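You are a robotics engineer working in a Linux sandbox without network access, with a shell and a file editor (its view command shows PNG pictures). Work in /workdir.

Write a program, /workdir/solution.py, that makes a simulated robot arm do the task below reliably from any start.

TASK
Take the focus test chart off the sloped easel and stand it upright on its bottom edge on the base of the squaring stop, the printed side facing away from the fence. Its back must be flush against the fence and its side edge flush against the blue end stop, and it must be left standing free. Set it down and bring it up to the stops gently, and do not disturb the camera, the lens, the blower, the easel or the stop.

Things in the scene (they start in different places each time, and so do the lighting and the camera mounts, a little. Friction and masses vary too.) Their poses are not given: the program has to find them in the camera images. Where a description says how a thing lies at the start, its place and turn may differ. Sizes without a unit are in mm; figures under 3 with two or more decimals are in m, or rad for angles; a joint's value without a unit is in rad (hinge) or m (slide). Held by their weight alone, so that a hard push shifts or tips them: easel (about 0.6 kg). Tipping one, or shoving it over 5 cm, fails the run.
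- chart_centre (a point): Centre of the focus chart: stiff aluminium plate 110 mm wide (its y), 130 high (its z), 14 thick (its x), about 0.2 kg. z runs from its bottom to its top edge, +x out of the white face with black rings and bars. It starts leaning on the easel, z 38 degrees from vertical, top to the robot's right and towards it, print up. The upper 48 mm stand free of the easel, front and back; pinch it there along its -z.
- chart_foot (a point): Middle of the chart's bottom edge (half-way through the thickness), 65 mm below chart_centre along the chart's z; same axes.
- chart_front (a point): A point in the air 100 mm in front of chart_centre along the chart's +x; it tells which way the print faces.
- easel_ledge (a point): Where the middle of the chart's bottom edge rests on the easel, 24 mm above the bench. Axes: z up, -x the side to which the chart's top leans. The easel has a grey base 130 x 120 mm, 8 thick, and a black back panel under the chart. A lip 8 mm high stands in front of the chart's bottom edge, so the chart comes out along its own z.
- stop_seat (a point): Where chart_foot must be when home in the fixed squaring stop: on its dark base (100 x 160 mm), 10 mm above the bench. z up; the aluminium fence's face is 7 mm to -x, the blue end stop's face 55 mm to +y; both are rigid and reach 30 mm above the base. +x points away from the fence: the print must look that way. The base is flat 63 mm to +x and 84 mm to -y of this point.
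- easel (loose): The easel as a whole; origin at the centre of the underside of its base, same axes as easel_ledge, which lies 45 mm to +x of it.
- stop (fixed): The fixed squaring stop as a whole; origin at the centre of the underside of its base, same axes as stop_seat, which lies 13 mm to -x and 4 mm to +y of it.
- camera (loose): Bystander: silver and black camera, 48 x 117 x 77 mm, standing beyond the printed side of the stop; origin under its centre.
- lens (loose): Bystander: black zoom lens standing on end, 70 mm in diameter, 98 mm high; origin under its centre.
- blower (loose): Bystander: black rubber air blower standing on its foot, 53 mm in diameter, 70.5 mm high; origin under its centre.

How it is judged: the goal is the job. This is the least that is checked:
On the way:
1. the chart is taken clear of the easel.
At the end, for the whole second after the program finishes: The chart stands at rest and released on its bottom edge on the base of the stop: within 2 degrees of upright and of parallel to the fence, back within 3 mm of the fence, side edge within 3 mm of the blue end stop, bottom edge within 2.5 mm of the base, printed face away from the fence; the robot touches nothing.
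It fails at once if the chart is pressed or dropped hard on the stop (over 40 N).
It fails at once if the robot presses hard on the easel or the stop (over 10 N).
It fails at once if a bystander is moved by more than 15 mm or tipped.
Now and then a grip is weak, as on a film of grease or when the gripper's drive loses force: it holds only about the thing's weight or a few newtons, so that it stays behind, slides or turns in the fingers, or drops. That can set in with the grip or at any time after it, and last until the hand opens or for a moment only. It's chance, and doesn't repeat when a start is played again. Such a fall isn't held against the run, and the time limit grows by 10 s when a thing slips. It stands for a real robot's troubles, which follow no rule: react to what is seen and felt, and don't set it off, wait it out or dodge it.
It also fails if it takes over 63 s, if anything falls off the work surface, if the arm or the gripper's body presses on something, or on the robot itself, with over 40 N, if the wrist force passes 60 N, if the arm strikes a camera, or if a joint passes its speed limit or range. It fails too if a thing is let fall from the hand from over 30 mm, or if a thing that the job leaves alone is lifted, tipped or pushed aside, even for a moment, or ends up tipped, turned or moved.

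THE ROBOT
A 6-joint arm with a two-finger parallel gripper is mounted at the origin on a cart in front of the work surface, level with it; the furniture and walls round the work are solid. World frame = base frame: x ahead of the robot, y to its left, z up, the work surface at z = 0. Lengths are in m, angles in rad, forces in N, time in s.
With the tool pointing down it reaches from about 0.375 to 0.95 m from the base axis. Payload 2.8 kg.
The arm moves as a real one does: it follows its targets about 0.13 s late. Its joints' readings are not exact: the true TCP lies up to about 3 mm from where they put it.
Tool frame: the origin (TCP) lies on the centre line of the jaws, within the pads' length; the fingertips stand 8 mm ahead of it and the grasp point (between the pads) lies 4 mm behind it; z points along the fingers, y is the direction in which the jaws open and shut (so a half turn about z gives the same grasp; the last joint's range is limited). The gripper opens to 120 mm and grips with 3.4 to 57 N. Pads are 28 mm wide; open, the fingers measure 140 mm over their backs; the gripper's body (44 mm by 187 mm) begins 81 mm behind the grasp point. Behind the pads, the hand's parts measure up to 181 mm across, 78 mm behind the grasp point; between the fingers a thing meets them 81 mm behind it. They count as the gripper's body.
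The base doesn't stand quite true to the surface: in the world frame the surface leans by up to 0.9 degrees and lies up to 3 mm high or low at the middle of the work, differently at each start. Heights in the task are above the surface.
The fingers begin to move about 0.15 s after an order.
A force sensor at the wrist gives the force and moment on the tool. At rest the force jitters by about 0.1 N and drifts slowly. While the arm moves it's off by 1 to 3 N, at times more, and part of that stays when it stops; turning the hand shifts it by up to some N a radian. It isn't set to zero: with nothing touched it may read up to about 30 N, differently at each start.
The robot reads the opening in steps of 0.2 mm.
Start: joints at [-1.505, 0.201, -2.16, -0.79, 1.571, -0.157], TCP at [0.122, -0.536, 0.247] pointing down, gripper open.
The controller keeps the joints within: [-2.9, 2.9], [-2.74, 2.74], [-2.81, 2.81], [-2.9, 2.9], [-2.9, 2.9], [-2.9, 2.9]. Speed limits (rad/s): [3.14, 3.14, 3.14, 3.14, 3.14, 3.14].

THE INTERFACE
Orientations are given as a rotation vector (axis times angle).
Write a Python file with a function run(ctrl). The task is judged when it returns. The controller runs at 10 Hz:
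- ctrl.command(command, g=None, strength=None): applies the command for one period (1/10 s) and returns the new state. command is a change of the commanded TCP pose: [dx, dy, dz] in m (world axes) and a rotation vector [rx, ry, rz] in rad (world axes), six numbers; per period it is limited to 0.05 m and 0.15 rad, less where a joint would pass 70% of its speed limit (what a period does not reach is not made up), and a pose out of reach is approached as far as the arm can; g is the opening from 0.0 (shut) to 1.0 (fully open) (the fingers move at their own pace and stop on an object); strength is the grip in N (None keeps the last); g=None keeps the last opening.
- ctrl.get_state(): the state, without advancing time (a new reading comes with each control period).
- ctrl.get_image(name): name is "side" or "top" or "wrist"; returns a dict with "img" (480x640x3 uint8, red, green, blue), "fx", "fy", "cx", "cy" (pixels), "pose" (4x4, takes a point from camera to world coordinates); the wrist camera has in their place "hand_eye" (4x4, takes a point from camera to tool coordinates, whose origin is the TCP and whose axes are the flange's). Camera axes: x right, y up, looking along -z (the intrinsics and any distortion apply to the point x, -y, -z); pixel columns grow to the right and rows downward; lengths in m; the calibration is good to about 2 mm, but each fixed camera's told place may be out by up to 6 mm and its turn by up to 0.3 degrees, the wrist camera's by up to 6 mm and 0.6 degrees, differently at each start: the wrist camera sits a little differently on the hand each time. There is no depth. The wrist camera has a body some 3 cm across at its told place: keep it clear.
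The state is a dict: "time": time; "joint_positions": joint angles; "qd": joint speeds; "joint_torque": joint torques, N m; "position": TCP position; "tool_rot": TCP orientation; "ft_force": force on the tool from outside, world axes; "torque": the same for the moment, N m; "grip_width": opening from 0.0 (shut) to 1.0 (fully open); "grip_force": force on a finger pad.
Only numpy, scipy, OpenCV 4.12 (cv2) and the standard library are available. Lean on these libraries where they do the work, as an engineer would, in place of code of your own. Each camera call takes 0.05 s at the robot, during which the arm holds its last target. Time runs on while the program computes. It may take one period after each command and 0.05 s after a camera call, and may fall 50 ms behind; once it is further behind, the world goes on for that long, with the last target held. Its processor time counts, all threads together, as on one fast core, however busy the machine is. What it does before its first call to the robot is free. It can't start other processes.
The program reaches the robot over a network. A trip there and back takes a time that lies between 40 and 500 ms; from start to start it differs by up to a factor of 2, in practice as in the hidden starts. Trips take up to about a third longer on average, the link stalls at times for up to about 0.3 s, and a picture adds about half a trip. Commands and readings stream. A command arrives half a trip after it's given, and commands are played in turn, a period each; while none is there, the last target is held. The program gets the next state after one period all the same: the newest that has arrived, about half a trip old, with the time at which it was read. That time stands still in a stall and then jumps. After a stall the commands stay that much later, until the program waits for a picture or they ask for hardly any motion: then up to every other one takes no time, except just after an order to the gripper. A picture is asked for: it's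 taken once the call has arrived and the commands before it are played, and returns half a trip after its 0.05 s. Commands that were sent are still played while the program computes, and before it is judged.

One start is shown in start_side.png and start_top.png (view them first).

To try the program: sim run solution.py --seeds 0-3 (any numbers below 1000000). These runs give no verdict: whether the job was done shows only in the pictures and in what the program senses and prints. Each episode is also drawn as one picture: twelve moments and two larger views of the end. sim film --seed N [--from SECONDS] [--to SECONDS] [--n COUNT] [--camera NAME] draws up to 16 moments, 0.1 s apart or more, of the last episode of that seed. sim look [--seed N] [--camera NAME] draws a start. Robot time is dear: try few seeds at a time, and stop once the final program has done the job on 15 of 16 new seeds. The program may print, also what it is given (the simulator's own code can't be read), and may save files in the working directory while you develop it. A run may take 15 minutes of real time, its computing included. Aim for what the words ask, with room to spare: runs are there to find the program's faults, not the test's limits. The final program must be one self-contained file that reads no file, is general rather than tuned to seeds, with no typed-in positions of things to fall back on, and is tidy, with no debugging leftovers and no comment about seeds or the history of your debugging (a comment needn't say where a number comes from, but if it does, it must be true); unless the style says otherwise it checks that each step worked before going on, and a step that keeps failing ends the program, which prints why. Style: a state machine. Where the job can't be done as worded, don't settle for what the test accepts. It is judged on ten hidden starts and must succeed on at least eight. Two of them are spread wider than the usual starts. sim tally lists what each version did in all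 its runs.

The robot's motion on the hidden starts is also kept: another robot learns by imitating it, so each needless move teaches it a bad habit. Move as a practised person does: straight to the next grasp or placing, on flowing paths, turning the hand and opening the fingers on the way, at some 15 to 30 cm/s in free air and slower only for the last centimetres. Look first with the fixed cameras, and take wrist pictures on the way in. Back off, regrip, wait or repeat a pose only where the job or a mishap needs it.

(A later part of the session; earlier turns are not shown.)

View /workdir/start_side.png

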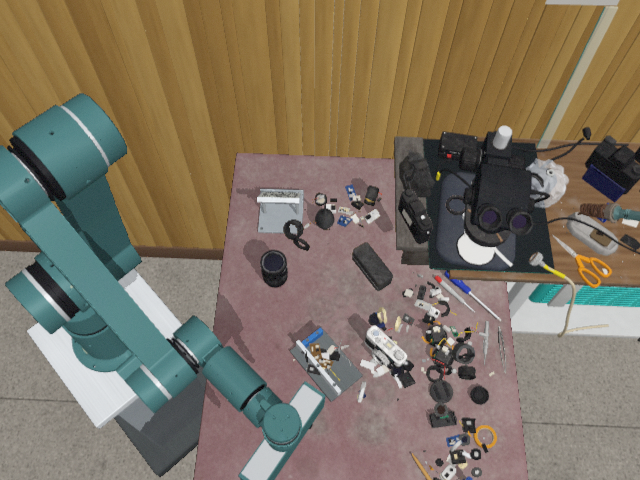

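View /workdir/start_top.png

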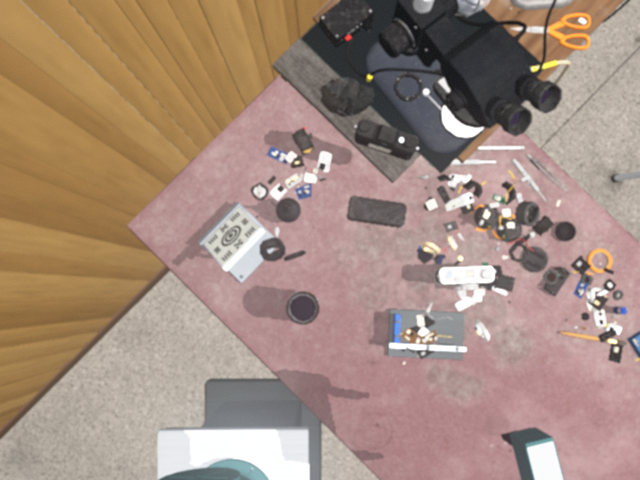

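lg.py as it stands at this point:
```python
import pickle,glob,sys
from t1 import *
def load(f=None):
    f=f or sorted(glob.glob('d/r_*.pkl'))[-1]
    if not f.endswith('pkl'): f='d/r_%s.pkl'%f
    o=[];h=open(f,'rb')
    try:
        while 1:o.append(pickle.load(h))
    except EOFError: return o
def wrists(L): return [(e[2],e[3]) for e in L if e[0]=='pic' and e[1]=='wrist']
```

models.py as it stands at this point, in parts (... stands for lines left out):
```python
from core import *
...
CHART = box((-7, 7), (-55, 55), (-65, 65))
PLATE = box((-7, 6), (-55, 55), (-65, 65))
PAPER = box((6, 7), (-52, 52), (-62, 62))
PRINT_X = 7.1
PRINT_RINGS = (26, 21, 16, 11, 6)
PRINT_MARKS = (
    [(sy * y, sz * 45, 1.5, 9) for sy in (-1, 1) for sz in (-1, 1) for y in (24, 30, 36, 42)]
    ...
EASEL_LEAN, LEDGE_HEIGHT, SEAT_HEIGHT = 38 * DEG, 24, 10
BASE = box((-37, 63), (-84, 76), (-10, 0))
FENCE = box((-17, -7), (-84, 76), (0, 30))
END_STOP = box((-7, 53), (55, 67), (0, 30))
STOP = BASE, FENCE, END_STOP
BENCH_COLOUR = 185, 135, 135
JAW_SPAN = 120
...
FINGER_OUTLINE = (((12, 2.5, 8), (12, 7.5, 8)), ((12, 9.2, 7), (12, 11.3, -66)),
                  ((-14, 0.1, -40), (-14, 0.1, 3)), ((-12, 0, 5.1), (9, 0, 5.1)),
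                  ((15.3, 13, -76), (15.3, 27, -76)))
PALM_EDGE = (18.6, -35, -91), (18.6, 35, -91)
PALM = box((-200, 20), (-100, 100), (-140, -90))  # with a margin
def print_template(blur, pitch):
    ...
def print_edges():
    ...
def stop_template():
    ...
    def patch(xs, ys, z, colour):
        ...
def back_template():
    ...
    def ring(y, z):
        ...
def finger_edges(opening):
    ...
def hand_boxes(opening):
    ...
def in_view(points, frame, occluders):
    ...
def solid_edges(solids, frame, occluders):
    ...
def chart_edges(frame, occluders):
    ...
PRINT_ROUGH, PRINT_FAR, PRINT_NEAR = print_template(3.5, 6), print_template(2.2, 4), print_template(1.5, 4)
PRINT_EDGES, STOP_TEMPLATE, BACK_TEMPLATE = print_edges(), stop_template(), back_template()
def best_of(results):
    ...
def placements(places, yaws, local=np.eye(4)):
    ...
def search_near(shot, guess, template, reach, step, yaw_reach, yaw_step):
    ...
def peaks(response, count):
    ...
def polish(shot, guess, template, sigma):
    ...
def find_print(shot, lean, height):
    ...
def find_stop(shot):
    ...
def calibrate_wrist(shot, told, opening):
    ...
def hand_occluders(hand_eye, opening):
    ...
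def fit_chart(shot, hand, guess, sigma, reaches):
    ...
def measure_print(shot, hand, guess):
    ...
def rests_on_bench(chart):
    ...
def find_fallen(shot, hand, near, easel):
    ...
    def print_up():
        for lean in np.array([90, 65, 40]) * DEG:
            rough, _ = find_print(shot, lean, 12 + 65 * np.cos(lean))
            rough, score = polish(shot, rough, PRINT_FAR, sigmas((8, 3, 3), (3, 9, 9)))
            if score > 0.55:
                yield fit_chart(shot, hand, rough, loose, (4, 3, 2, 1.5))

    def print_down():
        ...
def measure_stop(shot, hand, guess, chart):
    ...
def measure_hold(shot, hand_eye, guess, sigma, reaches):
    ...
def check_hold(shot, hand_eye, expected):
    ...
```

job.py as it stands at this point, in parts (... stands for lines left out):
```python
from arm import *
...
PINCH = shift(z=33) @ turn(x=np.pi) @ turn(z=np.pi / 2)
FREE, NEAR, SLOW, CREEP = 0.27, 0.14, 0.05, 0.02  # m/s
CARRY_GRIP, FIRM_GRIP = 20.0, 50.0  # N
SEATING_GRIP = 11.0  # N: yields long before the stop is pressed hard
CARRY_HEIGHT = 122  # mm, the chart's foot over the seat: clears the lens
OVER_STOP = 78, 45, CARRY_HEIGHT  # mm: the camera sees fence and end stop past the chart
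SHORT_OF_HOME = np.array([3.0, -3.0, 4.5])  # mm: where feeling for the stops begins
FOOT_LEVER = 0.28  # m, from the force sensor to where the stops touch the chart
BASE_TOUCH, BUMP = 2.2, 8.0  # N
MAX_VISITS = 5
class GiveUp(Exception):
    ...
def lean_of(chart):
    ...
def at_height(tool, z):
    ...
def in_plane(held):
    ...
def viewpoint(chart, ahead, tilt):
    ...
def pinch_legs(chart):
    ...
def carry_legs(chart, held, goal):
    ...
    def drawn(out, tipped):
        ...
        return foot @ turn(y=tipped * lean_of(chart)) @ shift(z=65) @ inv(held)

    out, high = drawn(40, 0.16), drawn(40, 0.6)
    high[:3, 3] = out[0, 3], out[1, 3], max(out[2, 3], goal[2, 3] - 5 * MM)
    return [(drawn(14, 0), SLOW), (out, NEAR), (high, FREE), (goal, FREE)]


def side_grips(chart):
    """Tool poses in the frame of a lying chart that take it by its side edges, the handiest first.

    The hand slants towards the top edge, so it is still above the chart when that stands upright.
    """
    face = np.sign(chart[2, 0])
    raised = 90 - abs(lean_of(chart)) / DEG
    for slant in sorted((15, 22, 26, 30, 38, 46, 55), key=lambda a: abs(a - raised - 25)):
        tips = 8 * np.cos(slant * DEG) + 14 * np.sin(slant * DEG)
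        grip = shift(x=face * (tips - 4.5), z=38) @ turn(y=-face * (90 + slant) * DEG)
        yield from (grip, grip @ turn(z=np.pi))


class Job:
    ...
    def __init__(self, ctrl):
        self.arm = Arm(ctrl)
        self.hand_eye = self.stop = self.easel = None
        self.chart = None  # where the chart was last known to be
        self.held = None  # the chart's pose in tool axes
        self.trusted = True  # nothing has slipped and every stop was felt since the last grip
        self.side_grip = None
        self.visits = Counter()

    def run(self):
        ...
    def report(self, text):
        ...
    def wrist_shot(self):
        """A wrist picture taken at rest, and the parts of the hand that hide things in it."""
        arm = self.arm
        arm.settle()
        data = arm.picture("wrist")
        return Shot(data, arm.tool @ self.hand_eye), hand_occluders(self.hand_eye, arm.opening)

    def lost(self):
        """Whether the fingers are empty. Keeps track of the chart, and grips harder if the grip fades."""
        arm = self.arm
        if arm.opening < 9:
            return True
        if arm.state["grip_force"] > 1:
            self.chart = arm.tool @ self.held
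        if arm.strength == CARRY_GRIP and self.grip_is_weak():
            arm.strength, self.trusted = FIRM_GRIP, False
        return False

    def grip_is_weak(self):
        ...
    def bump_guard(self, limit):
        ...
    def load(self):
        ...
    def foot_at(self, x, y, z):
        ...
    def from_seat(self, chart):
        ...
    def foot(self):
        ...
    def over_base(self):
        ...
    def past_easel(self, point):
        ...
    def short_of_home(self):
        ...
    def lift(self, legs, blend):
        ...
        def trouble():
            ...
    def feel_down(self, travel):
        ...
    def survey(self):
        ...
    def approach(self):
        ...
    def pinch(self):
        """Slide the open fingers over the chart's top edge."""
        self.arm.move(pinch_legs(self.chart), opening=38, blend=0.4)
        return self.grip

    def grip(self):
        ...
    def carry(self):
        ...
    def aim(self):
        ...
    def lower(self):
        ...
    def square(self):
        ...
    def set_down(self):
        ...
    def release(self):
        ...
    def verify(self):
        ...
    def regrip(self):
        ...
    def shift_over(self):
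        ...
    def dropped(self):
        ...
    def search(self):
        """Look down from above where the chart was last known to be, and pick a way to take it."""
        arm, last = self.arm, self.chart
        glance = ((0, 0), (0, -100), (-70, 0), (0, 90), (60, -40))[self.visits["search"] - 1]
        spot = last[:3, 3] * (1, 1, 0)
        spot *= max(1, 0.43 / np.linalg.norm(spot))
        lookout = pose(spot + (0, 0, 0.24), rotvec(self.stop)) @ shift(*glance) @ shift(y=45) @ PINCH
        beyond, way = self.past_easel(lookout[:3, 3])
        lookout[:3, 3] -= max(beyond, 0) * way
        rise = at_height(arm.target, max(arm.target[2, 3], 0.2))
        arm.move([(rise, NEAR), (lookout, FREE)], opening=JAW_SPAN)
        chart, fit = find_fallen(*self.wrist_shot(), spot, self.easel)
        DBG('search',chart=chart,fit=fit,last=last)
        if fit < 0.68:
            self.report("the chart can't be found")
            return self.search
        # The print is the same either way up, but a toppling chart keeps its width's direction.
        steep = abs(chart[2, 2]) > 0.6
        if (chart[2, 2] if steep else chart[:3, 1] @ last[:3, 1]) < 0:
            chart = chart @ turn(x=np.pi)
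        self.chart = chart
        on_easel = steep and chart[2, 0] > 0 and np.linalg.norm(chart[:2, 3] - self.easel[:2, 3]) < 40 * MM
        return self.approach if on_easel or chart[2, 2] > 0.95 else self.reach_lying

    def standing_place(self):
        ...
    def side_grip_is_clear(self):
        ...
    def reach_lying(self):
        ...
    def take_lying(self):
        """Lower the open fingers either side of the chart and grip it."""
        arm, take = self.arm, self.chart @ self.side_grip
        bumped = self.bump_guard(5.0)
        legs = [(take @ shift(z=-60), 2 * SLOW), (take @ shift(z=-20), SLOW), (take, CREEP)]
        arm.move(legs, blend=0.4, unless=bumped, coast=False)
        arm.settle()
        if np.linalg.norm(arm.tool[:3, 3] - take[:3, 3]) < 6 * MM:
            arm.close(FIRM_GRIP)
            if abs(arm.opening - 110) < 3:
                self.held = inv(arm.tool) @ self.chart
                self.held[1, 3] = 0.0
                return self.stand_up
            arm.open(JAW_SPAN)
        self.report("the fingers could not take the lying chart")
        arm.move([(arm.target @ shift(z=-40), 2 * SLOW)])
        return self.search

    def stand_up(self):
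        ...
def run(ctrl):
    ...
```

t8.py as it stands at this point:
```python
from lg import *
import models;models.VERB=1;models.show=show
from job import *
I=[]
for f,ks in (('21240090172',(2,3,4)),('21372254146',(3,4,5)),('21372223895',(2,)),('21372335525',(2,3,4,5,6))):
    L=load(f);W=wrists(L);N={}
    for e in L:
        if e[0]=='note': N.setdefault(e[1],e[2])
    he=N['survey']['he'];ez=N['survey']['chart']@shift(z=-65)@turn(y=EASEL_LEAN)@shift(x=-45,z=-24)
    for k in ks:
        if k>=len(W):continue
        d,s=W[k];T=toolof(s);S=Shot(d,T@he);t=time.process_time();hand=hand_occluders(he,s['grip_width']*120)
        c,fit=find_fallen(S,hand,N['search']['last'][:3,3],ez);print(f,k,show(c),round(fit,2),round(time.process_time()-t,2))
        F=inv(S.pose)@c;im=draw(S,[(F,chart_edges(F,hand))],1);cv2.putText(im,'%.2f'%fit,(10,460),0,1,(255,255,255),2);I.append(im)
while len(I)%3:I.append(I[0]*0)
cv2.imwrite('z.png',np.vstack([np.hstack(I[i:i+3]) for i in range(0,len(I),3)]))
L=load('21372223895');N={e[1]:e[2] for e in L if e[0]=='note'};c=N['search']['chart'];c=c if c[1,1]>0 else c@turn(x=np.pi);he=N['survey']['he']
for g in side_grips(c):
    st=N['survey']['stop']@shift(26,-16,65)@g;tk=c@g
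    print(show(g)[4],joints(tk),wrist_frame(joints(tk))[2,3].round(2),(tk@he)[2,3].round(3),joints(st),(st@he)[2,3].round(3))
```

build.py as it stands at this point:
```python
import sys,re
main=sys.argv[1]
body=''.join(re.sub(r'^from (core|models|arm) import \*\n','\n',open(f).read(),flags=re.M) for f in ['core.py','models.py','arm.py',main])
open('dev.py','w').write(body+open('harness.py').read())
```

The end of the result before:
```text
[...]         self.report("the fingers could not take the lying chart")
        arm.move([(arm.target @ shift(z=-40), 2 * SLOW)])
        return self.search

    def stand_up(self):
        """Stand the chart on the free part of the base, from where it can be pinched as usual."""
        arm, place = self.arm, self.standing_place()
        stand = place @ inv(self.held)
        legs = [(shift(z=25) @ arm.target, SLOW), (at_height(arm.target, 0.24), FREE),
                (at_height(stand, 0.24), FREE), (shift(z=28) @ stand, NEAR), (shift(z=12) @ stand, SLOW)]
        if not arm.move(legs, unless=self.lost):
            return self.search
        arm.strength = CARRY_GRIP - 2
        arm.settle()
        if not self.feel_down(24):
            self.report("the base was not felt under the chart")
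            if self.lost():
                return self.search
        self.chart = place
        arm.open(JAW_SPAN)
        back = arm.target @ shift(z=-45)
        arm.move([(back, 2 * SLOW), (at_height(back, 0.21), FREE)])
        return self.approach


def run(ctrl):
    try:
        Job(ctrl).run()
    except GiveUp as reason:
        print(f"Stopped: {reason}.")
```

```bash
cd /workdir && python3 - <<'E'
import re
s=open('models.py').read()
s=s.replace("np.array([90, 65, 40]) * DEG","np.array([90, 65, 40, 20]) * DEG")
open('models.py','w').write(s)
s=open('job.py').read()
s=s.replace('''def side_grips(chart):
    """Tool poses in the frame of a lying chart that take it by its side edges, the handiest first.
''','''def side_grips(chart, along):
    """Tool poses in the frame of a lying chart that take it by its side edges, the handiest first.
''')
s=s.replace("shift(x=face * (tips - 4.5), z=38)","shift(x=face * (tips - 4.5), z=along)")
s=s.replace('''        arm = self.arm
        for self.side_grip in side_grips(self.chart):''','''        arm = self.arm
        if not self.side_places:
            raise GiveUp("something is in the way of the fingers beside the lying chart")
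        for self.side_grip in side_grips(self.chart, self.side_places[0]):''')
s=s.replace('''        self.side_grip = None
''','''        self.side_grip = None
        self.side_places = [38, 5]  # mm above a lying chart's centre; one that fails is not tried again
''')
s=s.replace('''        self.report("the fingers could not take the lying chart")
''','''        self.report("the fingers could not take the lying chart")
        self.side_places.pop(0)
''')
s=s.replace('''        arm.move(legs, blend=0.4, unless=bumped, coast=False)
        arm.settle()
        if np.linalg.norm(arm.tool[:3, 3] - take[:3, 3]) < 6 * MM:
''','''        arm.move(legs, blend=0.4, unless=bumped, coast=False)
        if np.linalg.norm(arm.target[:3, 3] - take[:3, 3]) < 6 * MM:
            arm.settle()
''')
s=s.replace("arm.move([(arm.target @ shift(z=-40), 2 * SLOW)])","arm.move([(arm.target @ shift(z=-40), 2 * SLOW)], blend=0.2)")
s=s.replace("chart[2, 2] > 0.95 else","chart[2, 2] > 0.88 else")
open('job.py','w').write(s)
E
cat > t8b.py <<'E'
from lg import *
from job import *
I=[]
for f,ks in (('21719960794',(2,3,4)),('21240090172',(2,)),('21372223895',(2,)),('21372254146',(3,))):
    L=load(f);W=wrists(L);N={}
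    for e in L:
        if e[0]=='note': N.setdefault(e[1],e[2])
    he=N['survey']['he'];ez=N['survey']['chart']@shift(z=-65)@turn(y=EASEL_LEAN)@shift(x=-45,z=-24)
    for k in ks:
        if k>=len(W):continue
        d,s=W[k];T=toolof(s);S=Shot(d,T@he);t=time.process_time();hand=hand_occluders(he,s['grip_width']*120)
        c,fit=find_fallen(S,hand,N['search']['last'][:3,3],ez);print(f,k,show(c),round(fit,2),round(time.process_time()-t,2),c[2,2])
        F=inv(S.pose)@c;im=draw(S,[(F,chart_edges(F,hand))],1);cv2.putText(im,'%.2f'%fit,(10,460),0,1,(255,255,255),2);I.append(im)
while len(I)%3:I.append(I[0]*0)
cv2.imwrite('z.png',np.vstack([np.hstack(I[i:i+3]) for i in range(0,len(I),3)]))
E
python3 t8b.py
```

View /workdir/z.png

```text
21719960794 2 [ 488.07 -124.14   58.85    6.98  -22.86    0.24] 0.94 3.51 0.9214156070010739
21719960794 3 [ 488.89 -124.5    57.88    7.07  -23.14    0.01] 0.76 5.64 0.9195480273374332
21719960794 4 [ 488.06 -124.98   58.76    7.29  -23.05   -0.15] 0.86 4.3 0.9201864377971312
21240090172 2 [ 579.12 -168.98    4.43  139.43   88.07   54.51] 0.74 5.74 0.019553837607495853
21372223895 2 [ 630.48 -130.1    10.02  171.2   -85.5   170.84] 0.92 1.23 -0.07751629981125717
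21372254146 3 [620.38   6.88   0.    21.     0.     0.  ] 0.0 5.45 0.9999999999999999
```

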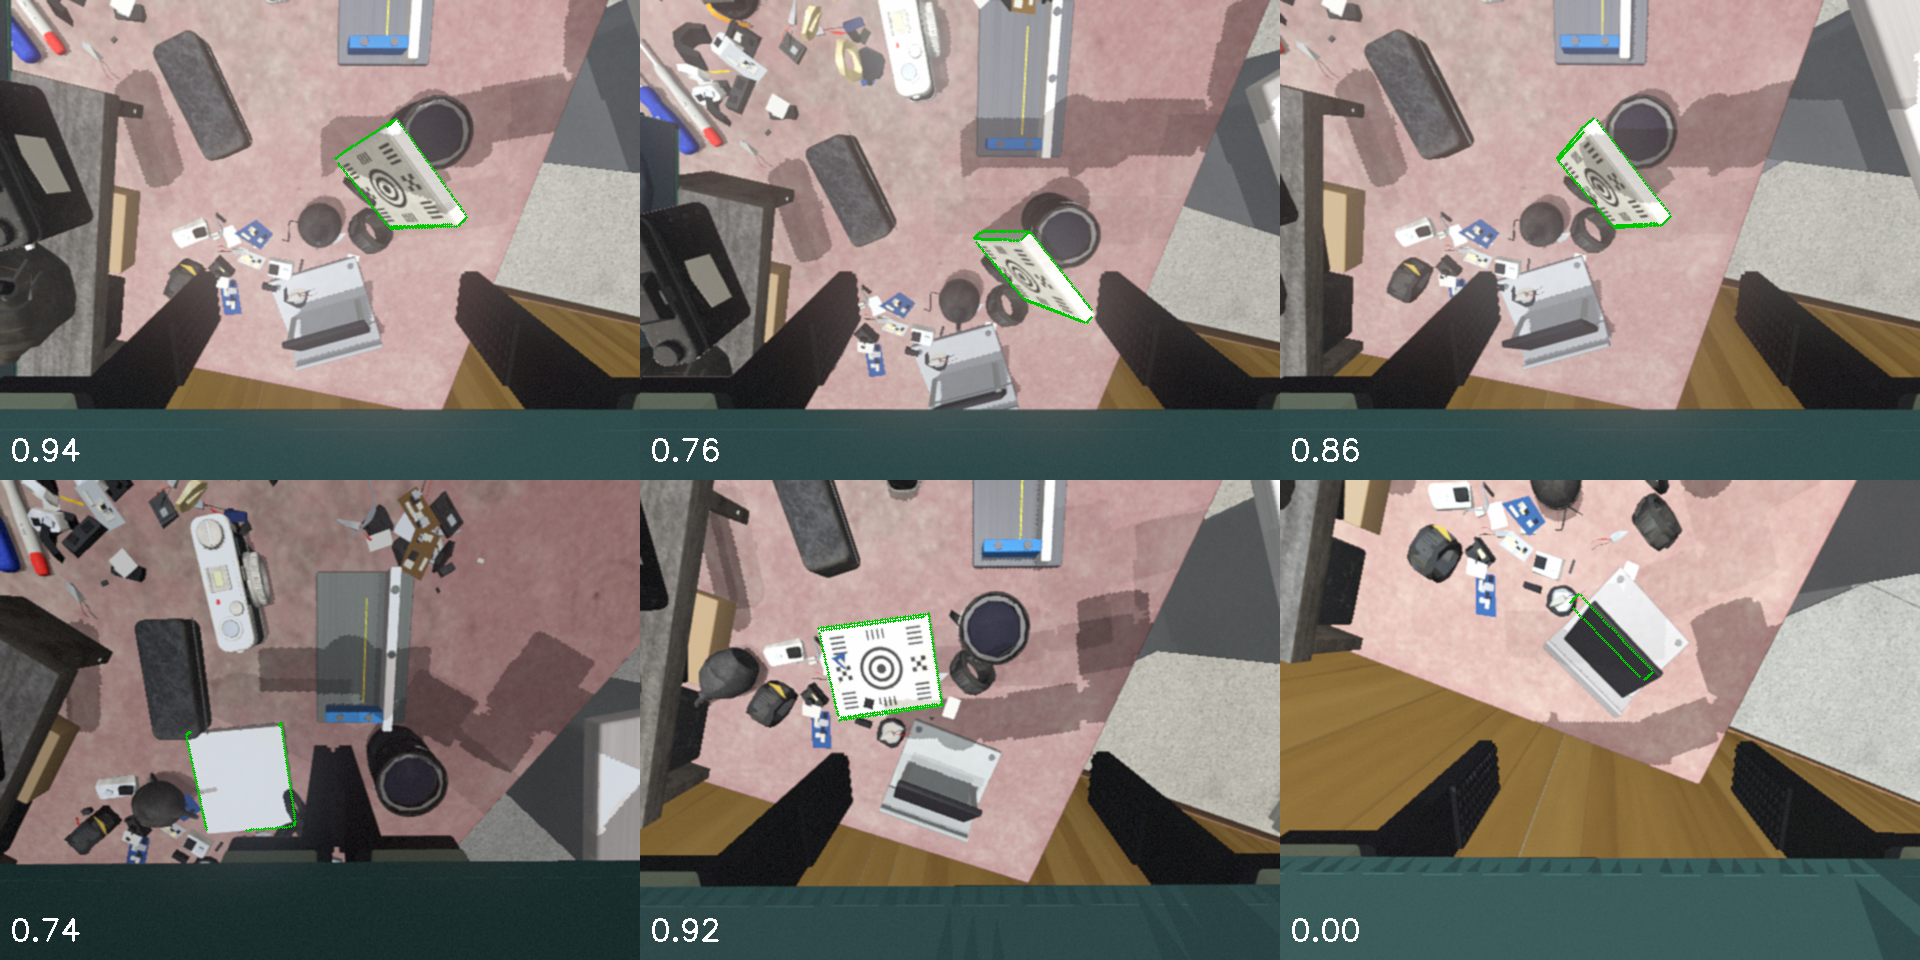

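```bash
cd /workdir && python3 - <<'E'
s=open('job.py').read()
s=s.replace("chart[2, 2] > 0.88 else","chart[2, 2] > 0.95 else")
s=s.replace('''        self.arm.move(pinch_legs(self.chart), opening=38, blend=0.4)
        return self.grip
''','''        arm = self.arm
        if arm.move(pinch_legs(self.chart), opening=38, blend=0.4, unless=self.bump_guard(BUMP), coast=False):
            return self.grip
        self.report("the fingers touched something on the way in")
        arm.move([(arm.target @ shift(z=-30), NEAR)], blend=0.2)
        return self.approach
''')
open('job.py','w').write(s)
E
OMP_NUM_THREADS=1 OPENBLAS_NUM_THREADS=1 python3 t8b.py; uptime; nproc
cat > final.py <<'E'
import re
doc='''"""Move the focus chart from its easel into the corner of the squaring stop.

The top camera finds chart and stop; wrist pictures on the way refine both. The chart is pinched by
its top edge, turned upright while it is carried, felt into the corner with the force sensor, set
down, released and checked in a last picture. `Job` is the state machine.
"""
'''
body=''.join(re.sub(r'^from (core|models|arm) import \*\n','\n',open(f).read(),flags=re.M) for f in ['core.py','models.py','arm.py','job.py'])
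body=re.sub(r'^ *DBG\(.*\n','',body,flags=re.M)
open('solution.py','w').write(doc+body)
E
python3 final.py; python3 build.py job.py; awk 'length>115' solution.py; python3 - <<'E'
import re,ast
s=open('/workdir/solution.py').read()
names=set()
for n in ast.walk(ast.parse(s)):
    if isinstance(n,(ast.FunctionDef,ast.ClassDef)): names.add(n.name)
    if isinstance(n,ast.Name) and isinstance(n.ctx,ast.Store): names.add(n.id)
    if isinstance(n,ast.Attribute) and isinstance(n.ctx,ast.Store): names.add(n.attr)
print([n for n in names if len(re.findall(r'\b%s\b'%n,s))<2])
E
```

```bash
cd /workdir && sim run dev.py --seeds 12-14; cat dist.py
```

```text
21719960794 2 [ 488.07 -124.14   58.85    6.98  -22.86    0.24] 0.94 1.18 0.9214156070010739
21719960794 3 [ 488.89 -124.5    57.88    7.07  -23.14    0.01] 0.76 1.49 0.9195480273374332
21719960794 4 [ 488.06 -124.98   58.76    7.29  -23.05   -0.15] 0.86 1.01 0.9201864377971312
21240090172 2 [ 579.12 -168.98    4.43  139.43   88.07   54.51] 0.74 1.6 0.019553837607495853
21372223895 2 [ 630.48 -130.1    10.02  171.2   -85.5   170.84] 0.92 0.28 -0.07751629981125717
21372254146 3 [620.38   6.88   0.    21.     0.     0.  ] 0.0 1.49 0.9999999999999999
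 07:51:37 up 44 min,  0 users,  load average: 0.82, 1.16, 0.98
4
[]
```

```text
seed 12: ran (16.22 s, 0.33 s of it while the program computed)
  peaks (forces smoothed over 0.04 s; joint_speed as a share of its limit): {'wrist_N': 3.65, 'joint_speed': 0.44}
  printed:
    LOG /workdir/d/r_21904514338.pkl
      0.5 survey chart=[646.57  60.59  75.22  42.   -38.     0.  ] stop=[ 308.77 -322.36   10.     -3.      0.      0.  ] fits=[0.93 0.85 0.89] he=[  71.66   -5.38 -150.69   89.87    0.14  164.46]
      4.1 approach chart=[645.22  61.38  74.52  41.96 -38.36  -0.55] fit=0.95
      5.5 pinch err=[ 1.34  0.4  -1.3   0.07  0.15 -0.  ]
      6.0 pinched o=13.91 f=19.99 F=[ 1.01  6.02 -1.06]
      9.3 hold change=[-0.  0.  0.  0.  0. -0.] moved=0 fit=0.88
      9.3 aim guess=[ 307.43 -321.58   10.     -3.      0.      0.  ] stop=[ 311.95 -324.82    9.33   -2.19   -0.73   -0.38] fit=0.81
     12.2 squared foot=[-1.62  4.18  2.79] felt=[1 0] grounded=0
     12.9 down foot=[-0.54  4.06  1.96]
     14.8 verify off=[-0.65 -1.26 -1.47 -0.34  0.03  0.02] fit=0.88 trusted=0
     14.8 s  the chart stands in the corner of the stop
seed 13: ran (16.67 s, 0.66 s of it while the program computed)
  peaks (forces smoothed over 0.04 s; joint_speed as a share of its limit): {'wrist_N': 6.31, 'joint_speed': 0.45}
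  printed:
    LOG /workdir/d/r_21904776088.pkl
      0.5 survey chart=[578.72  52.02  75.22  27.   -38.     0.  ] stop=[ 451.07 -370.43   10.    -23.      0.      0.  ] fits=[0.92 0.86 0.89] he=[  74.47   -7.91 -151.3    89.91   -0.27  164.11]
      4.0 approach chart=[574.14  53.66  73.84  26.13 -37.59   0.93] fit=0.95
      5.5 pinch err=[ 1.47  0.09 -1.04  0.05  0.19 -0.  ]
      6.0 pinched o=13.91 f=20. F=[-0.1  11.25  3.43]
      9.9 hold change=[ 0.  0.  0. -0.  0. -0.] moved=0 fit=0.75
      9.9 aim guess=[ 446.49 -368.79   10.    -23.      0.      0.  ] stop=[ 449.26 -368.72    7.97  -23.7     0.69   -0.17] fit=0.9
     12.4 squared foot=[ 0.12 -0.25  3.51] felt=[1 1] grounded=0
     13.1 down foot=[0.23 1.15 1.16]
     15.2 verify off=[ 0.36  0.15 -0.19 -0.06 -0.2   0.12] fit=0.91 trusted=1
     15.2 s  the chart stands in the corner of the stop
seed 14: ran (23.12 s, 0.38 s of it while the program computed)
  peaks (forces smoothed over 0.04 s; joint_speed as a share of its limit): {'wrist_N': 9.4, 'joint_speed': 0.44}
  printed:
    LOG /workdir/d/r_21904326302.pkl
      0.6 survey chart=[ 525.87 -103.89   75.22   74.    -38.     -0.  ] stop=[ 346.78 -229.65   10.    -32.      0.      0.  ] fits=[0.94 0.69 0.93] he=[  76.7    -6.99 -153.32   90.04    0.14  164.25]
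      3.5 approach chart=[ 527.63 -107.22   73.18   73.55  -37.99   -0.21] fit=0.85
      5.1 pinch err=[ 0.99  0.52 -1.42 -0.06  0.15 -0.07]
      5.6 pinched o=13.91 f=19.98 F=[ 3.04  2.65 -0.33]
      9.4 hold change=[ 0. -0. -0.  0.  0. -0.] moved=0 fit=0.97
      9.4 aim guess=[ 348.55 -232.98   10.    -32.      0.      0.  ] stop=[ 351.76 -233.36    7.47  -32.49   -0.71   -0.34] fit=0.93
     12.4 squared foot=[-0.67  3.82  4.05] felt=[1 0] grounded=0
     12.9 down foot=[-1.94  5.89  1.04]
     14.9 verify off=[ 0.25 -1.92 -0.17 -0.23 -0.17  0.25] fit=0.91 trusted=0
     14.9 s  0.2 mm off the fence, 1.9 mm off the end stop, 0.2 degrees askew: squaring it again
     16.6 pinch err=[ 0.03 -0.51 -0.47 -0.02  0.07  0.04]
     17.1 pinched o=13.91 f=19.98 F=[ 3.22  2.42 -1.01]
     18.9 squared foot=[-1.78  0.94  5.93] felt=[1 1] grounded=1
     19.7 down foot=[-3.12  0.76  5.09]
     21.6 verify off=[ 0.93  0.1  -0.22 -0.16 -1.66  0.24] fit=0.93 trusted=0
     21.6 s  the chart stands in the corner of the stop
seed 12 drawn, picture: /workdir/pics/film_42_12.png
seed 13 drawn, picture: /workdir/pics/film_42_13.png
seed 14 drawn, picture: /workdir/pics/film_42_14.png
3 run
from lg import *
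rows=[]
for f in sys.argv[1:]:
    L=load(f);T=[e[2] for e in L if e[0]=='pic' and e[1]=='top'];N={}
    for e in L:
        if e[0]=='note': N.setdefault(e[1],e[2])
    a,b=Shot(T[0]),Shot(T[-1]);ez=N['survey']['chart']@shift(z=-65)@turn(y=EASEL_LEAN)@shift(x=-45,z=-24)
    out=[]
    for sy in (-1,1):
        c=a.pixels(apply(inv(a.pose)@ez,np.array([[-55,sy*52,8]])*MM))[0].round().astype(int)
        A,B=[hues(s.img)[c[1]-9:c[1]+10,c[0]-9:c[0]+10,0].copy() for s in (a,b)]
        try: w=cv2.findTransformECC(A,B,np.eye(2,3,dtype='f'),cv2.MOTION_TRANSLATION,(3,50,1e-4),None,1);out+=[w[1][:,2]*2.1,round(w[0],2)]
        except Exception: out+=['-']
    print(f,*out)
    d=np.clip(128+2*(b.img-a.img),0,255).astype('u1')[160:400,160:520,::-1];rows.append(cv2.resize(d,None,fx=1.4,fy=1.4))
while len(rows)%4: rows.append(rows[0]*0)
cv2.imwrite('z.png',np.vstack([np.hstack(rows[i:i+4]) for i in range(0,len(rows),4)]))
```

```bash
cd /workdir && cat seatlog.py tr.py; python3 seatlog.py 21904514338 21904326302 21904776088
```

```text
from lg import *
for f in sys.argv[1:]:
  print(f)
  for e in load(f):
    if e[0]=='note' and e[1]=='seat': print(round(e[3],2),*[v*1 for v in e[2].values()])
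from lg import *
from arm import forward,START_JOINTS
T=forward(START_JOINTS);t0,t1=float(sys.argv[2]),float(sys.argv[3])
for e in load(sys.argv[1]):
  if e[0]=='cmd':
    T[:3,3]+=e[1][:3];T[:3,:3]=pose(rotvec=e[1][3:])[:3,:3]@T[:3,:3];s=e[4]
    if t0<s['time']<t1: print(round(s['time'],2),(T[:3,3]*1e3).round(),((s['position']-T[:3,3])*1e3).round(1),s['joint_positions'],s['ft_force'].round(1),s['torque'],round(s['grip_width']*120,1),round(s['grip_force'],1))
  elif e[0]=='pic' and t0<e[3]['time']<t1: print('pic',e[1],e[3]['time'],e[3]['position']*1e3)
21904514338
10.72 [-3. -3.] 5.0 [ 3.38 -5.57  7.48] [0. 0. 0.] [0 0]
10.82 [-2.4 -2.4] 4.5 [ 3.03 -4.69  6.07] [0.04 0.05 0.28] [0 0]
10.93 [-1.8 -1.8] 4.0 [ 2.89 -4.19  5.68] [0.03 0.04 0.34] [0 0]
11.03 [-1.2 -1.2] 3.5 [ 2.22 -3.02  4.93] [-0.03 -0.11  0.02] [0 0]
11.12 [-0.6 -0.6] 3.5 [ 1.59 -2.02  4.24] [ 0.05  0.06 -0.06] [0 0]
11.22 [0. 0.] 3.5 [ 0.99 -1.06  3.75] [ 0.01 -0.   -0.17] [0 0]
11.32 [0.6 0.6] 3.5 [ 0.53 -0.48  3.72] [ 0.06  0.24 -0.09] [0 0]
11.43 [1.2 1.2] 3.5 [-0.38  0.05  3.5 ] [0.12 0.34 0.05] [0 0]
11.53 [0.8 1.8] 3.5 [-0.5   0.82  3.45] [1.02 0.38 0.16] [1 0]
11.62 [0.8 2.4] 3.5 [-0.71  1.51  3.42] [1.91 0.51 0.3 ] [1 0]
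11.72 [0.8 3. ] 3.5 [-0.97  2.12  3.26] [2.2  0.49 0.59] [1 0]
11.82 [0.8 3.6] 3.5 [-1.07  2.28  3.21] [2.27 0.57 0.51] [1 0]
11.93 [0.8 4.2] 3.5 [-1.45  2.97  2.94] [2.42 0.5  0.2 ] [1 0]
12.03 [0.8 4.8] 3.5 [-1.65  3.31  2.94] [2.43 0.5  0.36] [1 0]
12.12 [0.8 5.4] 3.5 [-1.62  4.18  2.79] [2.38 0.63 0.27] [1 0]
21904326302
10.9 [-3. -3.] 5.0 [ 5.47 -6.67  8.37] [0. 0. 0.] [0 0]
11.0 [-2.4 -2.4] 4.5 [ 4.24 -5.39  6.38] [-0.   -0.06 -0.15] [0 0]
11.1 [-1.8 -1.8] 4.0 [ 3.86 -4.39  5.82] [ 0.03 -0.02  0.08] [0 0]
11.2 [-1.2 -1.2] 3.5 [ 2.9  -3.28  5.1 ] [ 0.06 -0.11 -0.25] [0 0]
11.3 [-0.6 -0.6] 3.5 [ 1.95 -2.32  4.36] [ 0.04 -0.09  0.24] [0 0]
11.4 [0. 0.] 3.5 [ 1.07 -1.52  3.79] [ 0.09 -0.04 -0.  ] [0 0]
11.5 [0.6 0.6] 3.5 [ 0.44 -1.05  3.7 ] [ 0.07  0.27 -0.13] [0 0]
11.6 [1.2 1.2] 3.5 [-0.08 -0.38  3.7 ] [ 0.66  0.33 -0.05] [0 0]
11.7 [0.45 1.8 ] 3.5 [-0.15  0.19  3.92] [ 1.38  0.34 -0.13] [1 0]
11.8 [0.45 2.4 ] 3.5 [-0.46  0.77  4.03] [2.08 0.38 0.19] [1 0]
11.9 [0.45 3.  ] 3.5 [-0.74  1.43  3.97] [ 2.29  0.39 -0.12] [1 0]
12.0 [0.45 3.6 ] 3.5 [-0.7   2.17  4.  ] [2.26 0.39 0.02] [1 0]
12.1 [0.45 4.2 ] 3.5 [-0.71  2.81  4.  ] [2.27 0.44 0.07] [1 0]
12.2 [0.45 4.8 ] 3.5 [-0.68  3.41  4.01] [ 2.24  0.46 -0.09] [1 0]
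12.3 [0.45 5.4 ] 3.5 [-0.67  3.82  4.05] [2.21 0.78 0.47] [1 0]
17.57 [-3. -3.] 5.0 [-0.68 -1.16  2.7 ] [0. 0. 0.] [0 0]
17.67 [-2.4 -2.4] 4.5 [-0.49 -2.64  3.44] [-1.26  0.03  0.05] [0 0]
17.77 [-1.8 -1.8] 4.0 [-0.26 -3.33  3.57] [-1.57  0.11  0.06] [0 0]
17.87 [-1.2 -1.2] 3.5 [-0.27 -3.4   3.56] [-1.57  0.18  0.09] [0 0]
17.97 [-0.6 -0.6] 3.5 [-0.35 -2.66  3.54] [-1.79  0.29  0.33] [0 0]
18.07 [0. 0.] 3.5 [ 0.41 -1.89  4.05] [-2.61  0.02  0.15] [0 0]
18.17 [0.6 0.6] 3.5 [ 2.05 -1.48  5.05] [-2.48  0.13  0.04] [0 0]
18.27 [1.2 1.2] 3.5 [ 3.03 -1.05  5.64] [-2.46  0.19  0.17] [0 0]
18.37 [ 1.8  -0.66] 3.5 [ 2.   -0.76  5.24] [-2.35  1.11 -0.06] [0 1]
18.47 [ 2.4  -0.66] 3.5 [0.37 0.29 4.67] [-2.57  0.95  2.75] [0 1]
18.57 [ 3.   -0.66] 7.170091936810741 [-0.01  0.57  4.7 ] [-0.74  1.04  1.83] [0 1]
18.67 [ 3.6  -0.66] 7.170091936810741 [-0.38  0.62  4.73] [1.19 1.43 1.81] [0 1]
18.77 [ 2.08 -0.66] 7.170091936810741 [-1.78  0.94  5.93] [ 1.44  1.24 -0.02] [1 1]
21904776088
11.4 [-3. -3.] 5.0 [ 2.77 -5.68  7.43] [0. 0. 0.] [0 0]
11.5 [-2.4 -2.4] 4.5 [ 2.49 -5.52  5.93] [ 0.01  0.   -0.06] [0 0]
11.6 [-1.8 -1.8] 4.0 [ 2.49 -5.51  5.62] [0.02 0.11 0.33] [0 0]
11.69 [-1.2 -1.2] 3.5 [ 2.1  -4.11  5.05] [ 0.03 -0.11  0.21] [0 0]
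11.79 [-0.6 -0.6] 3.5 [ 1.43 -2.85  4.32] [ 0.07 -0.1   0.33] [0 0]
11.89 [0. 0.] 3.5 [ 0.82 -1.83  3.78] [ 0.04 -0.1  -0.23] [0 0]
12.0 [-0.01  0.6 ] 3.5 [ 0.31 -0.89  3.45] [ 0.77  0.09 -0.2 ] [1 0]
12.1 [-0.01  1.2 ] 3.5 [ 0.16 -0.34  3.39] [ 1.97  0.56 -0.07] [1 0]
12.2 [-0.01  1.8 ] 3.5 [ 0.09 -0.31  3.46] [2.62 1.53 0.1 ] [1 0]
12.3 [-0.01 -0.15] 3.5 [ 0.12 -0.25  3.51] [2.38 2.45 0.36] [1 1]
```

```bash
cd /workdir && cat > gf.py <<'E'
from lg import *
for f in sys.argv[1:]:
  print(f,' '.join('%.1f:%.1f/%.1f%s'%(e[4]['time'],e[4]['grip_width']*120,e[4]['grip_force'],'' if e[3] is None else '[%g]'%e[3]) for e in load(f) if e[0]=='cmd' and e[4]['grip_force']>0.1))
E
python3 gf.py 21904514338 21904326302 21904776088; ls -t d/r_* | head -40 | tr '\n' ' '; python3 - <<'E'
from lg import *
import glob,os
for f in sorted(glob.glob('d/r_*.pkl'),key=os.path.getmtime):
    L=load(f[4:-4]);S=[e[2] for e in L if e[0]=='note' and e[1]=='seat']
    V=[e[2] for e in L if e[0]=='note' and e[1]=='verify']
    if S and 'load' in S[0]:
        print(f,' '.join('%.1f:%.1f'%(s['foot'][1],s['load'][1]) for s in S[4:16]), (V[0]['off'][:3,3]*1e3).round(1) if V else '')
E
```

```text
21904514338 6.0:13.9/20.0 6.1:13.9/20.0 6.2:13.9/20.0 6.3:13.9/20.0 6.4:13.9/20.0 6.5:13.9/20.0 6.6:13.9/20.0 6.7:13.9/20.0 6.8:13.9/20.0 6.9:13.9/20.0 7.0:13.9/20.0 7.1:13.9/20.0 7.2:13.9/20.0 7.3:13.9/20.0 7.4:13.9/20.0 7.5:13.9/20.0 7.6:13.9/20.0 7.7:13.9/20.0 7.8:13.9/20.0 7.9:13.9/20.0 8.0:13.9/20.0 8.1:13.9/20.0 8.2:13.9/20.0 8.3:13.9/20.0 8.4:13.9/20.0 8.5:13.9/20.0 8.6:13.9/20.0 8.7:13.9/20.0 8.8:13.9/20.0 8.9:13.9/20.0 9.0:13.9/20.0 9.1:13.9/20.0 9.4:13.9/20.0 9.5:13.9/20.0 9.6:13.9/20.0 9.7:13.9/20.0 9.8:13.9/20.0 9.9:13.9/20.0 10.0:13.9/20.0 10.1:13.9/20.0 10.2:13.9/20.0 10.3:13.9/20.0 10.4:13.9/20.0 10.5:13.9/20.0 10.6:13.9/20.0 10.7:13.9/20.0 10.8:13.9/11.0[11] 10.9:13.9/11.0 11.0:13.9/11.0 11.1:13.9/11.0 11.2:13.9/11.0 11.3:13.9/11.0 11.4:13.9/11.0 11.5:13.9/11.0 11.6:13.9/11.0 11.7:13.9/11.0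 11.8:14.1/11.0 11.9:14.1/11.0 12.0:14.1/11.0 12.1:14.1/11.0 12.2:14.1/11.0 12.3:14.1/11.0 12.4:14.1/11.0 12.5:13.9/11.0 12.6:13.9/11.0 12.7:13.9/11.0 12.8:13.9/11.0 12.9:13.9/11.0 13.0:13.9/11.0 13.1:13.9/11.0 13.2:13.9/11.0
21904326302 5.6:13.9/20.0 5.7:13.9/20.0 5.8:13.9/20.0 5.9:13.9/20.0 6.0:13.9/20.0 6.1:13.9/20.0 6.2:13.9/20.0 6.3:13.9/20.0 6.4:13.9/20.0 6.5:13.9/20.0 6.6:13.9/20.0 6.7:13.9/20.0 6.8:13.9/20.0 6.9:13.9/20.0 7.0:13.9/20.0 7.1:13.9/20.0 7.2:13.9/20.0 7.3:13.9/20.0 7.4:13.9/20.0 7.5:13.9/20.0 7.6:13.9/20.0 7.7:13.9/20.0 7.8:13.9/20.0 7.9:13.9/20.0 8.0:13.9/20.0 8.1:13.9/20.0 8.2:13.9/20.0 8.3:13.9/20.0 8.4:13.9/20.0 8.5:13.9/20.0 8.6:13.9/20.0 8.7:13.9/20.0 8.8:13.9/20.0 8.9:13.9/20.0 9.0:13.9/20.0 9.1:13.9/20.0 9.2:13.9/20.0 9.3:13.9/20.0 9.6:13.9/20.0 9.7:13.9/20.0 9.8:13.9/20.0 9.9:13.9/20.0 10.0:13.9/20.0 10.1:13.9/20.0 10.2:13.9/20.0 10.3:13.9/20.0 10.4:13.9/20.0 10.5:13.9/20.0 10.6:13.9/20.0 10.7:13.9/20.0 10.8:13.9/20.0 10.9:13.9/20.0 11.0:13.9/11.0[11] 11.1:13.9/11.0 11.2:13.9/11.0 11.3:13.9/11.0 11.4:13.9/11.0 11.5:13.9/11.0 11.6:13.9/11.0 11.7:13.9/11.0 11.8:13.9/11.0 11.9:14.1/11.0 12.0:14.1/11.0 12.1:14.1/11.0 12.2:14.1/11.0 12.3:14.1/11.0 12.4:13.9/11.0 12.5:13.9/11.0 12.6:13.9/11.0 12.7:14.1/11.0 12.8:14.1/11.0 12.9:14.3/11.0 13.0:14.3/11.0 13.1:14.3/11.0 13.2:14.3/11.0 17.1:13.9/20.0 17.2:13.9/20.0 17.3:13.9/20.0 17.4:13.9/20.0 17.5:13.9/20.0 17.6:13.9/20.1 17.7:13.9/11.0[11] 17.8:13.9/11.0 17.9:13.9/11.0 18.0:13.9/11.0 18.1:13.9/11.0 18.2:13.9/11.0 18.3:13.9/11.0 18.4:13.9/11.0 18.5:13.9/11.0 18.6:13.9/11.0 18.7:13.9/11.0 18.8:14.3/11.1 18.9:14.3/11.1 19.0:14.5/11.1 19.1:14.5/11.1 19.2:14.5/11.1 19.3:14.5/11.1 19.4:14.5/11.1 19.5:14.7/11.1 19.6:14.7/11.1 19.7:14.7/11.1 19.8:14.5/11.0 19.9:14.3/11.0 20.0:14.3/11.0
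21904776088 6.0:13.9/20.0 6.2:13.9/20.0 6.2:13.9/20.0 6.3:13.9/20.0 6.5:13.9/20.0 6.5:13.9/20.0 6.7:13.9/20.0 6.8:13.9/20.0 6.8:13.9/20.0 7.0:13.9/20.0 7.0:13.9/20.0 7.1:13.9/20.0 7.2:13.9/20.0 7.3:13.9/20.0 7.5:13.9/20.0 7.5:13.9/20.0 7.7:13.9/20.0 7.8:13.9/20.0 7.8:13.9/20.0 7.9:13.9/20.0 8.1:13.9/20.0 8.2:13.9/20.0 8.2:13.9/20.0 8.3:13.9/20.0 8.4:13.9/20.0 8.6:13.9/20.0 8.7:13.9/20.0 8.8:13.9/20.0 8.8:13.9/20.0 8.9:13.9/20.0 9.1:13.9/20.0 9.2:13.9/20.0 9.2:13.9/20.0 9.3:13.9/20.0 9.4:13.9/20.0 10.1:13.9/20.0 10.2:13.9/20.0 10.3:13.9/20.0 10.4:13.9/20.0 10.5:13.9/20.0 10.6:13.9/20.0 10.7:13.9/20.0 10.8:13.9/20.0 10.9:13.9/20.0 11.0:13.9/20.0 11.1:13.9/20.0 11.2:13.9/20.0 11.3:13.9/20.0 11.4:13.9/20.0 11.5:13.9/11.0[11] 11.6:13.9/11.0 11.7:13.9/11.0 11.8:13.9/11.0 11.9:13.9/11.0 12.0:13.9/11.0 12.1:13.9/11.0 12.2:13.9/11.0 12.3:13.9/11.0 12.4:13.9/11.0 12.5:13.9/11.0 12.6:13.9/11.0 12.7:13.9/11.0 12.8:13.9/11.0 12.9:13.9/11.0 13.0:13.9/11.0 13.1:13.9/11.0 13.2:13.9/11.0 13.3:13.9/11.0 13.4:13.9/11.0
d/r_21904326302.pkl d/r_21904514338.pkl d/r_21904776088.pkl d/r_21720082362.pkl d/r_21719960794.pkl d/r_21719969962.pkl d/r_21372335525.pkl d/r_21372292198.pkl d/r_21372254146.pkl d/r_21372223895.pkl d/r_21240090172.pkl d/r_21103376565.pkl d/r_21100331393.pkl d/r_21099357872.pkl d/r_21101169948.pkl d/r_21076911840.pkl d/r_21076784043.pkl d/r_21076824496.pkl d/r_21076781014.pkl d/r_20832202997.pkl d/r_20832224756.pkl d/r_20832168597.pkl d/r_20832194979.pkl d/r_20314298627.pkl d/r_20316534662.pkl d/r_20316658059.pkl d/r_20316533101.pkl d/r_19998047430.pkl 
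Traceback (most recent call last):
  File "<stdin>", line 7, in <module>
  File "<stdin>", line 7, in <genexpr>
KeyError: 'foot'
```

```bash
cd /workdir && python3 - <<'E'
from lg import *
import glob,os
for f in sorted(glob.glob('d/r_*.pkl'),key=os.path.getmtime):
    L=load(f[4:-4]);S=[e[2] for e in L if e[0]=='note' and e[1]=='seat']
    V=[e[2] for e in L if e[0]=='note' and e[1]=='verify']
    if S and 'load' in S[0] and 'foot' in S[0]:
        print(f[4:-4],' '.join('%.1f:%.1f(%.1f)'%(s['foot'][1],s['load'][1],s['load'][0]) for s in S[4:16]), (V[0]['off'][:3,3]*1e3).round(1) if V else '')
E
python3 tr.py 21904326302 10.8 13.3; python3 tr.py 21904776088 11.3 13.3
```

```text
10.9 [ 352. -236.  111.] [-0.  -4.1  3.4] [-0.8   0.44 -2.61 -1.49  1.57  1.34] [ 2.8  2.9 -3.4] [-0.01  0.09  0.06] 13.9 20.0
11.0 [ 352. -236.  110.] [-0.1 -3.3  1.9] [-0.8   0.44 -2.61 -1.5   1.57  1.34] [ 3.3  2.5 -3.6] [0.02 0.08 0.06] 13.9 11.0
11.1 [ 352. -235.  110.] [ 0.3 -3.1  1.9] [-0.8   0.45 -2.61 -1.5   1.57  1.34] [ 3.2  2.1 -3.4] [0.   0.07 0.06] 13.9 11.0
11.2 [ 351. -234.  109.] [ 0.3 -2.5  1.6] [-0.79  0.45 -2.61 -1.51  1.57  1.34] [ 3.   2.3 -3.7] [0.02 0.05 0.05] 13.9 11.0
11.3 [ 351. -233.  109.] [ 0.2 -2.1  0.9] [-0.79  0.45 -2.61 -1.51  1.57  1.35] [ 3.6  2.  -3.2] [0.02 0.06 0.07] 13.9 11.0
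11.4 [ 351. -232.  109.] [ 0.1 -1.8  0.3] [-0.79  0.45 -2.62 -1.51  1.57  1.35] [ 3.3  2.4 -3.5] [-0.    0.05  0.07] 13.9 11.0
11.5 [ 351. -231.  109.] [ 0.1 -1.9  0.2] [-0.79  0.45 -2.62 -1.52  1.57  1.35] [ 2.9  1.9 -3.6] [-0.07  0.1   0.05] 13.9 11.0
11.6 [ 351. -231.  109.] [ 0.1 -1.8  0.2] [-0.79  0.45 -2.62 -1.52  1.57  1.35] [ 3.7  1.8 -3.5] [-0.17 -0.03  0.07] 13.9 11.0
11.7 [ 350. -230.  109.] [ 0.5 -2.1  0.4] [-0.79  0.45 -2.62 -1.52  1.57  1.35] [ 4.4  1.3 -3.6] [-0.28 -0.2   0.09] 13.9 11.0
11.8 [ 352. -230.  109.] [-1.  -1.2  0.5] [-0.79  0.45 -2.62 -1.52  1.57  1.35] [ 4.7  0.7 -3.2] [-0.4  -0.36  0.07] 13.9 11.0
11.9 [ 352. -229.  109.] [-1.2 -1.   0.5] [-0.79  0.45 -2.62 -1.52  1.57  1.35] [ 4.9  0.6 -3.5] [-0.43 -0.4   0.08] 14.1 11.0
12.0 [ 353. -229.  109.] [-1.1 -0.9  0.5] [-0.78  0.45 -2.62 -1.52  1.57  1.35] [ 4.8  0.7 -3.4] [-0.43 -0.39  0.08] 14.1 11.0
12.1 [ 353. -228.  109.] [-1.1 -0.8  0.5] [-0.78  0.45 -2.62 -1.52  1.57  1.36] [ 4.6  0.6 -3.4] [-0.44 -0.39  0.08] 14.1 11.0
12.2 [ 353. -228.  109.] [-1.  -0.9  0.5] [-0.78  0.45 -2.62 -1.52  1.57  1.36] [ 4.8  0.5 -3.5] [-0.44 -0.38  0.07] 14.1 11.0
12.3 [ 354. -227.  109.] [-1.1 -1.   0.5] [-0.78  0.45 -2.62 -1.52  1.57  1.36] [ 4.7  0.4 -3. ] [-0.51 -0.32  0.08] 14.1 11.0
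12.4 [ 354. -227.  109.] [-0.8 -0.8  0.7] [-0.78  0.45 -2.62 -1.52  1.56  1.36] [ 3.6 -0.2 -1.9] [-0.61 -0.22  0.07] 13.9 11.0
12.5 [ 354. -227.  108.] [-0.6 -0.6  1.4] [-0.78  0.45 -2.62 -1.52  1.56  1.36] [ 3.7 -0.7 -1.1] [-0.7  -0.13  0.09] 13.9 11.0
12.6 [ 354. -227.  108.] [-0.5 -0.4  1.8] [-0.78  0.45 -2.62 -1.52  1.56  1.36] [ 3.9 -0.5  1.1] [-0.66 -0.22  0.08] 13.9 11.0
12.7 [ 354. -227.  107.] [-0.6  0.1  1.3] [-0.78  0.46 -2.62 -1.52  1.57  1.36] [ 4.6 -0.7  1. ] [-0.71 -0.36  0.09] 14.1 11.0
12.8 [ 354. -227.  107.] [-0.7  0.5  0.9] [-0.78  0.46 -2.62 -1.52  1.57  1.36] [ 5.5 -0.8  1. ] [-0.86 -0.63  0.08] 14.1 11.0
12.9 [ 354. -227.  106.] [-0.8  0.9  0.5] [-0.78  0.46 -2.62 -1.52  1.57  1.36] [ 6.7 -1.5  1.5] [-1.04 -0.98  0.09] 14.3 11.0
13.0 [ 354. -227.  107.] [-0.7  0.8 -0.8] [-0.78  0.47 -2.62 -1.53  1.57  1.36] [ 6.5 -1.5  1.5] [-1.04 -0.97  0.07] 14.3 11.0
13.1 [ 354. -227.  107.] [-0.7  0.9 -1.1] [-0.78  0.47 -2.62 -1.53  1.57  1.36] [ 6.7 -1.6  0.4] [-1.09 -1.03  0.09] 14.3 11.0
13.2 [ 354. -227.  107.] [-0.7  0.9 -1.1] [-0.78  0.47 -2.62 -1.53  1.57  1.36] [ 6.9 -1.7  0.6] [-1.1  -1.03  0.09] 14.3 11.0
11.4 [ 452. -373.  111.] [-1.2 -2.3  2.4] [-0.84  0.57 -2.13 -1.13  1.56  1.15] [-1.  11.5  0.3] [ 0.12 -0.04  0.16] 13.9 20.0
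11.5 [ 452. -372.  111.] [-1.1 -2.8  1.4] [-0.84  0.58 -2.14 -1.13  1.56  1.15] [-1.3 11.6  0.2] [ 0.11 -0.05  0.17] 13.9 11.0
11.6 [ 451. -371.  110.] [-0.8 -3.5  1.6] [-0.84  0.58 -2.14 -1.13  1.56  1.15] [-1.4 11.1  0.7] [ 0.07 -0.03  0.18] 13.9 11.0
11.69 [ 451. -370.  110.] [-0.3 -2.9  1.5] [-0.84  0.58 -2.14 -1.14  1.56  1.15] [-1.2 11.1  0.6] [ 0.13 -0.06  0.17] 13.9 11.0
11.79 [ 451. -370.  110.] [-0.1 -2.3  0.8] [-0.83  0.58 -2.14 -1.14  1.56  1.15] [-1.  11.2  0.7] [ 0.12 -0.07  0.17] 13.9 11.0
11.89 [ 451. -369.  110.] [ 0.1 -1.9  0.3] [-0.83  0.58 -2.14 -1.14  1.56  1.15] [-0.6 11.   0.2] [ 0.12 -0.06  0.15] 13.9 11.0
12.0 [ 450. -368.  110.] [ 0.3 -1.7 -0.1] [-0.83  0.58 -2.15 -1.14  1.56  1.15] [-0.2 10.9  0.2] [-0.01 -0.23  0.15] 13.9 11.0
12.1 [ 451. -368.  110.] [-0.5 -1.4 -0.1] [-0.83  0.58 -2.15 -1.15  1.56  1.15] [ 0.8 10.   0.3] [-0.26 -0.48  0.18] 13.9 11.0
12.2 [ 451. -367.  110.] [-0.7 -1.8 -0. ] [-0.83  0.58 -2.15 -1.15  1.56  1.15] [0.7 8.6 0.5] [-0.59 -0.54  0.2 ] 13.9 11.0
12.3 [ 451. -367.  110.] [-0.9 -2.2  0. ] [-0.83  0.58 -2.15 -1.15  1.56  1.15] [-0.1  7.6  0.8] [-0.79 -0.37  0.22] 13.9 11.0
12.4 [ 450. -369.  110.] [0.3 0.3 0.1] [-0.83  0.58 -2.15 -1.15  1.56  1.16] [-0.3  6.8  1.4] [-1.08 -0.31  0.24] 13.9 11.0
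12.49 [ 450. -369.  109.] [0.3 0.7 0.6] [-0.83  0.58 -2.15 -1.15  1.56  1.16] [-0.1  7.2  2.2] [-1.   -0.33  0.22] 13.9 11.0
12.59 [ 450. -369.  109.] [0.3 0.7 1.2] [-0.83  0.58 -2.15 -1.15  1.56  1.16] [-0.4  7.   1.5] [-1.06 -0.27  0.23] 13.9 11.0
12.7 [ 450. -369.  108.] [0.5 0.9 1.7] [-0.83  0.58 -2.15 -1.15  1.56  1.16] [-0.6  7.2  1.7] [-0.99 -0.18  0.2 ] 13.9 11.0
12.8 [ 450. -369.  107.] [0.5 0.9 2.3] [-0.83  0.58 -2.15 -1.15  1.56  1.15] [-0.9  7.   1.8] [-1.03 -0.11  0.17] 13.9 11.0
12.9 [ 450. -369.  107.] [0.6 1.2 2.5] [-0.83  0.58 -2.15 -1.15  1.56  1.15] [-0.7  7.5  2.1] [-0.92 -0.14  0.14] 13.9 11.0
12.99 [ 450. -369.  106.] [0.7 1.3 2.1] [-0.83  0.58 -2.15 -1.15  1.56  1.15] [-0.8  7.7  2.1] [-0.84 -0.14  0.15] 13.9 11.0
13.09 [ 450. -369.  106.] [0.7 1.2 1.8] [-0.83  0.58 -2.15 -1.15  1.56  1.15] [-1.5  8.   4.8] [-0.64  0.02  0.15] 13.9 11.0
13.2 [ 450. -369.  108.] [ 0.7  0.7 -0.5] [-0.83  0.59 -2.15 -1.15  1.56  1.15] [-2.9  9.5  9.3] [-0.02  0.28  0.2 ] 13.9 11.0
Traceback (most recent call last):
  File "<stdin>", line 7, in <module>
  File "<stdin>", line 7, in <genexpr>
IndexError: too many indices for array: array is 0-dimensional, but 1 were indexed
```

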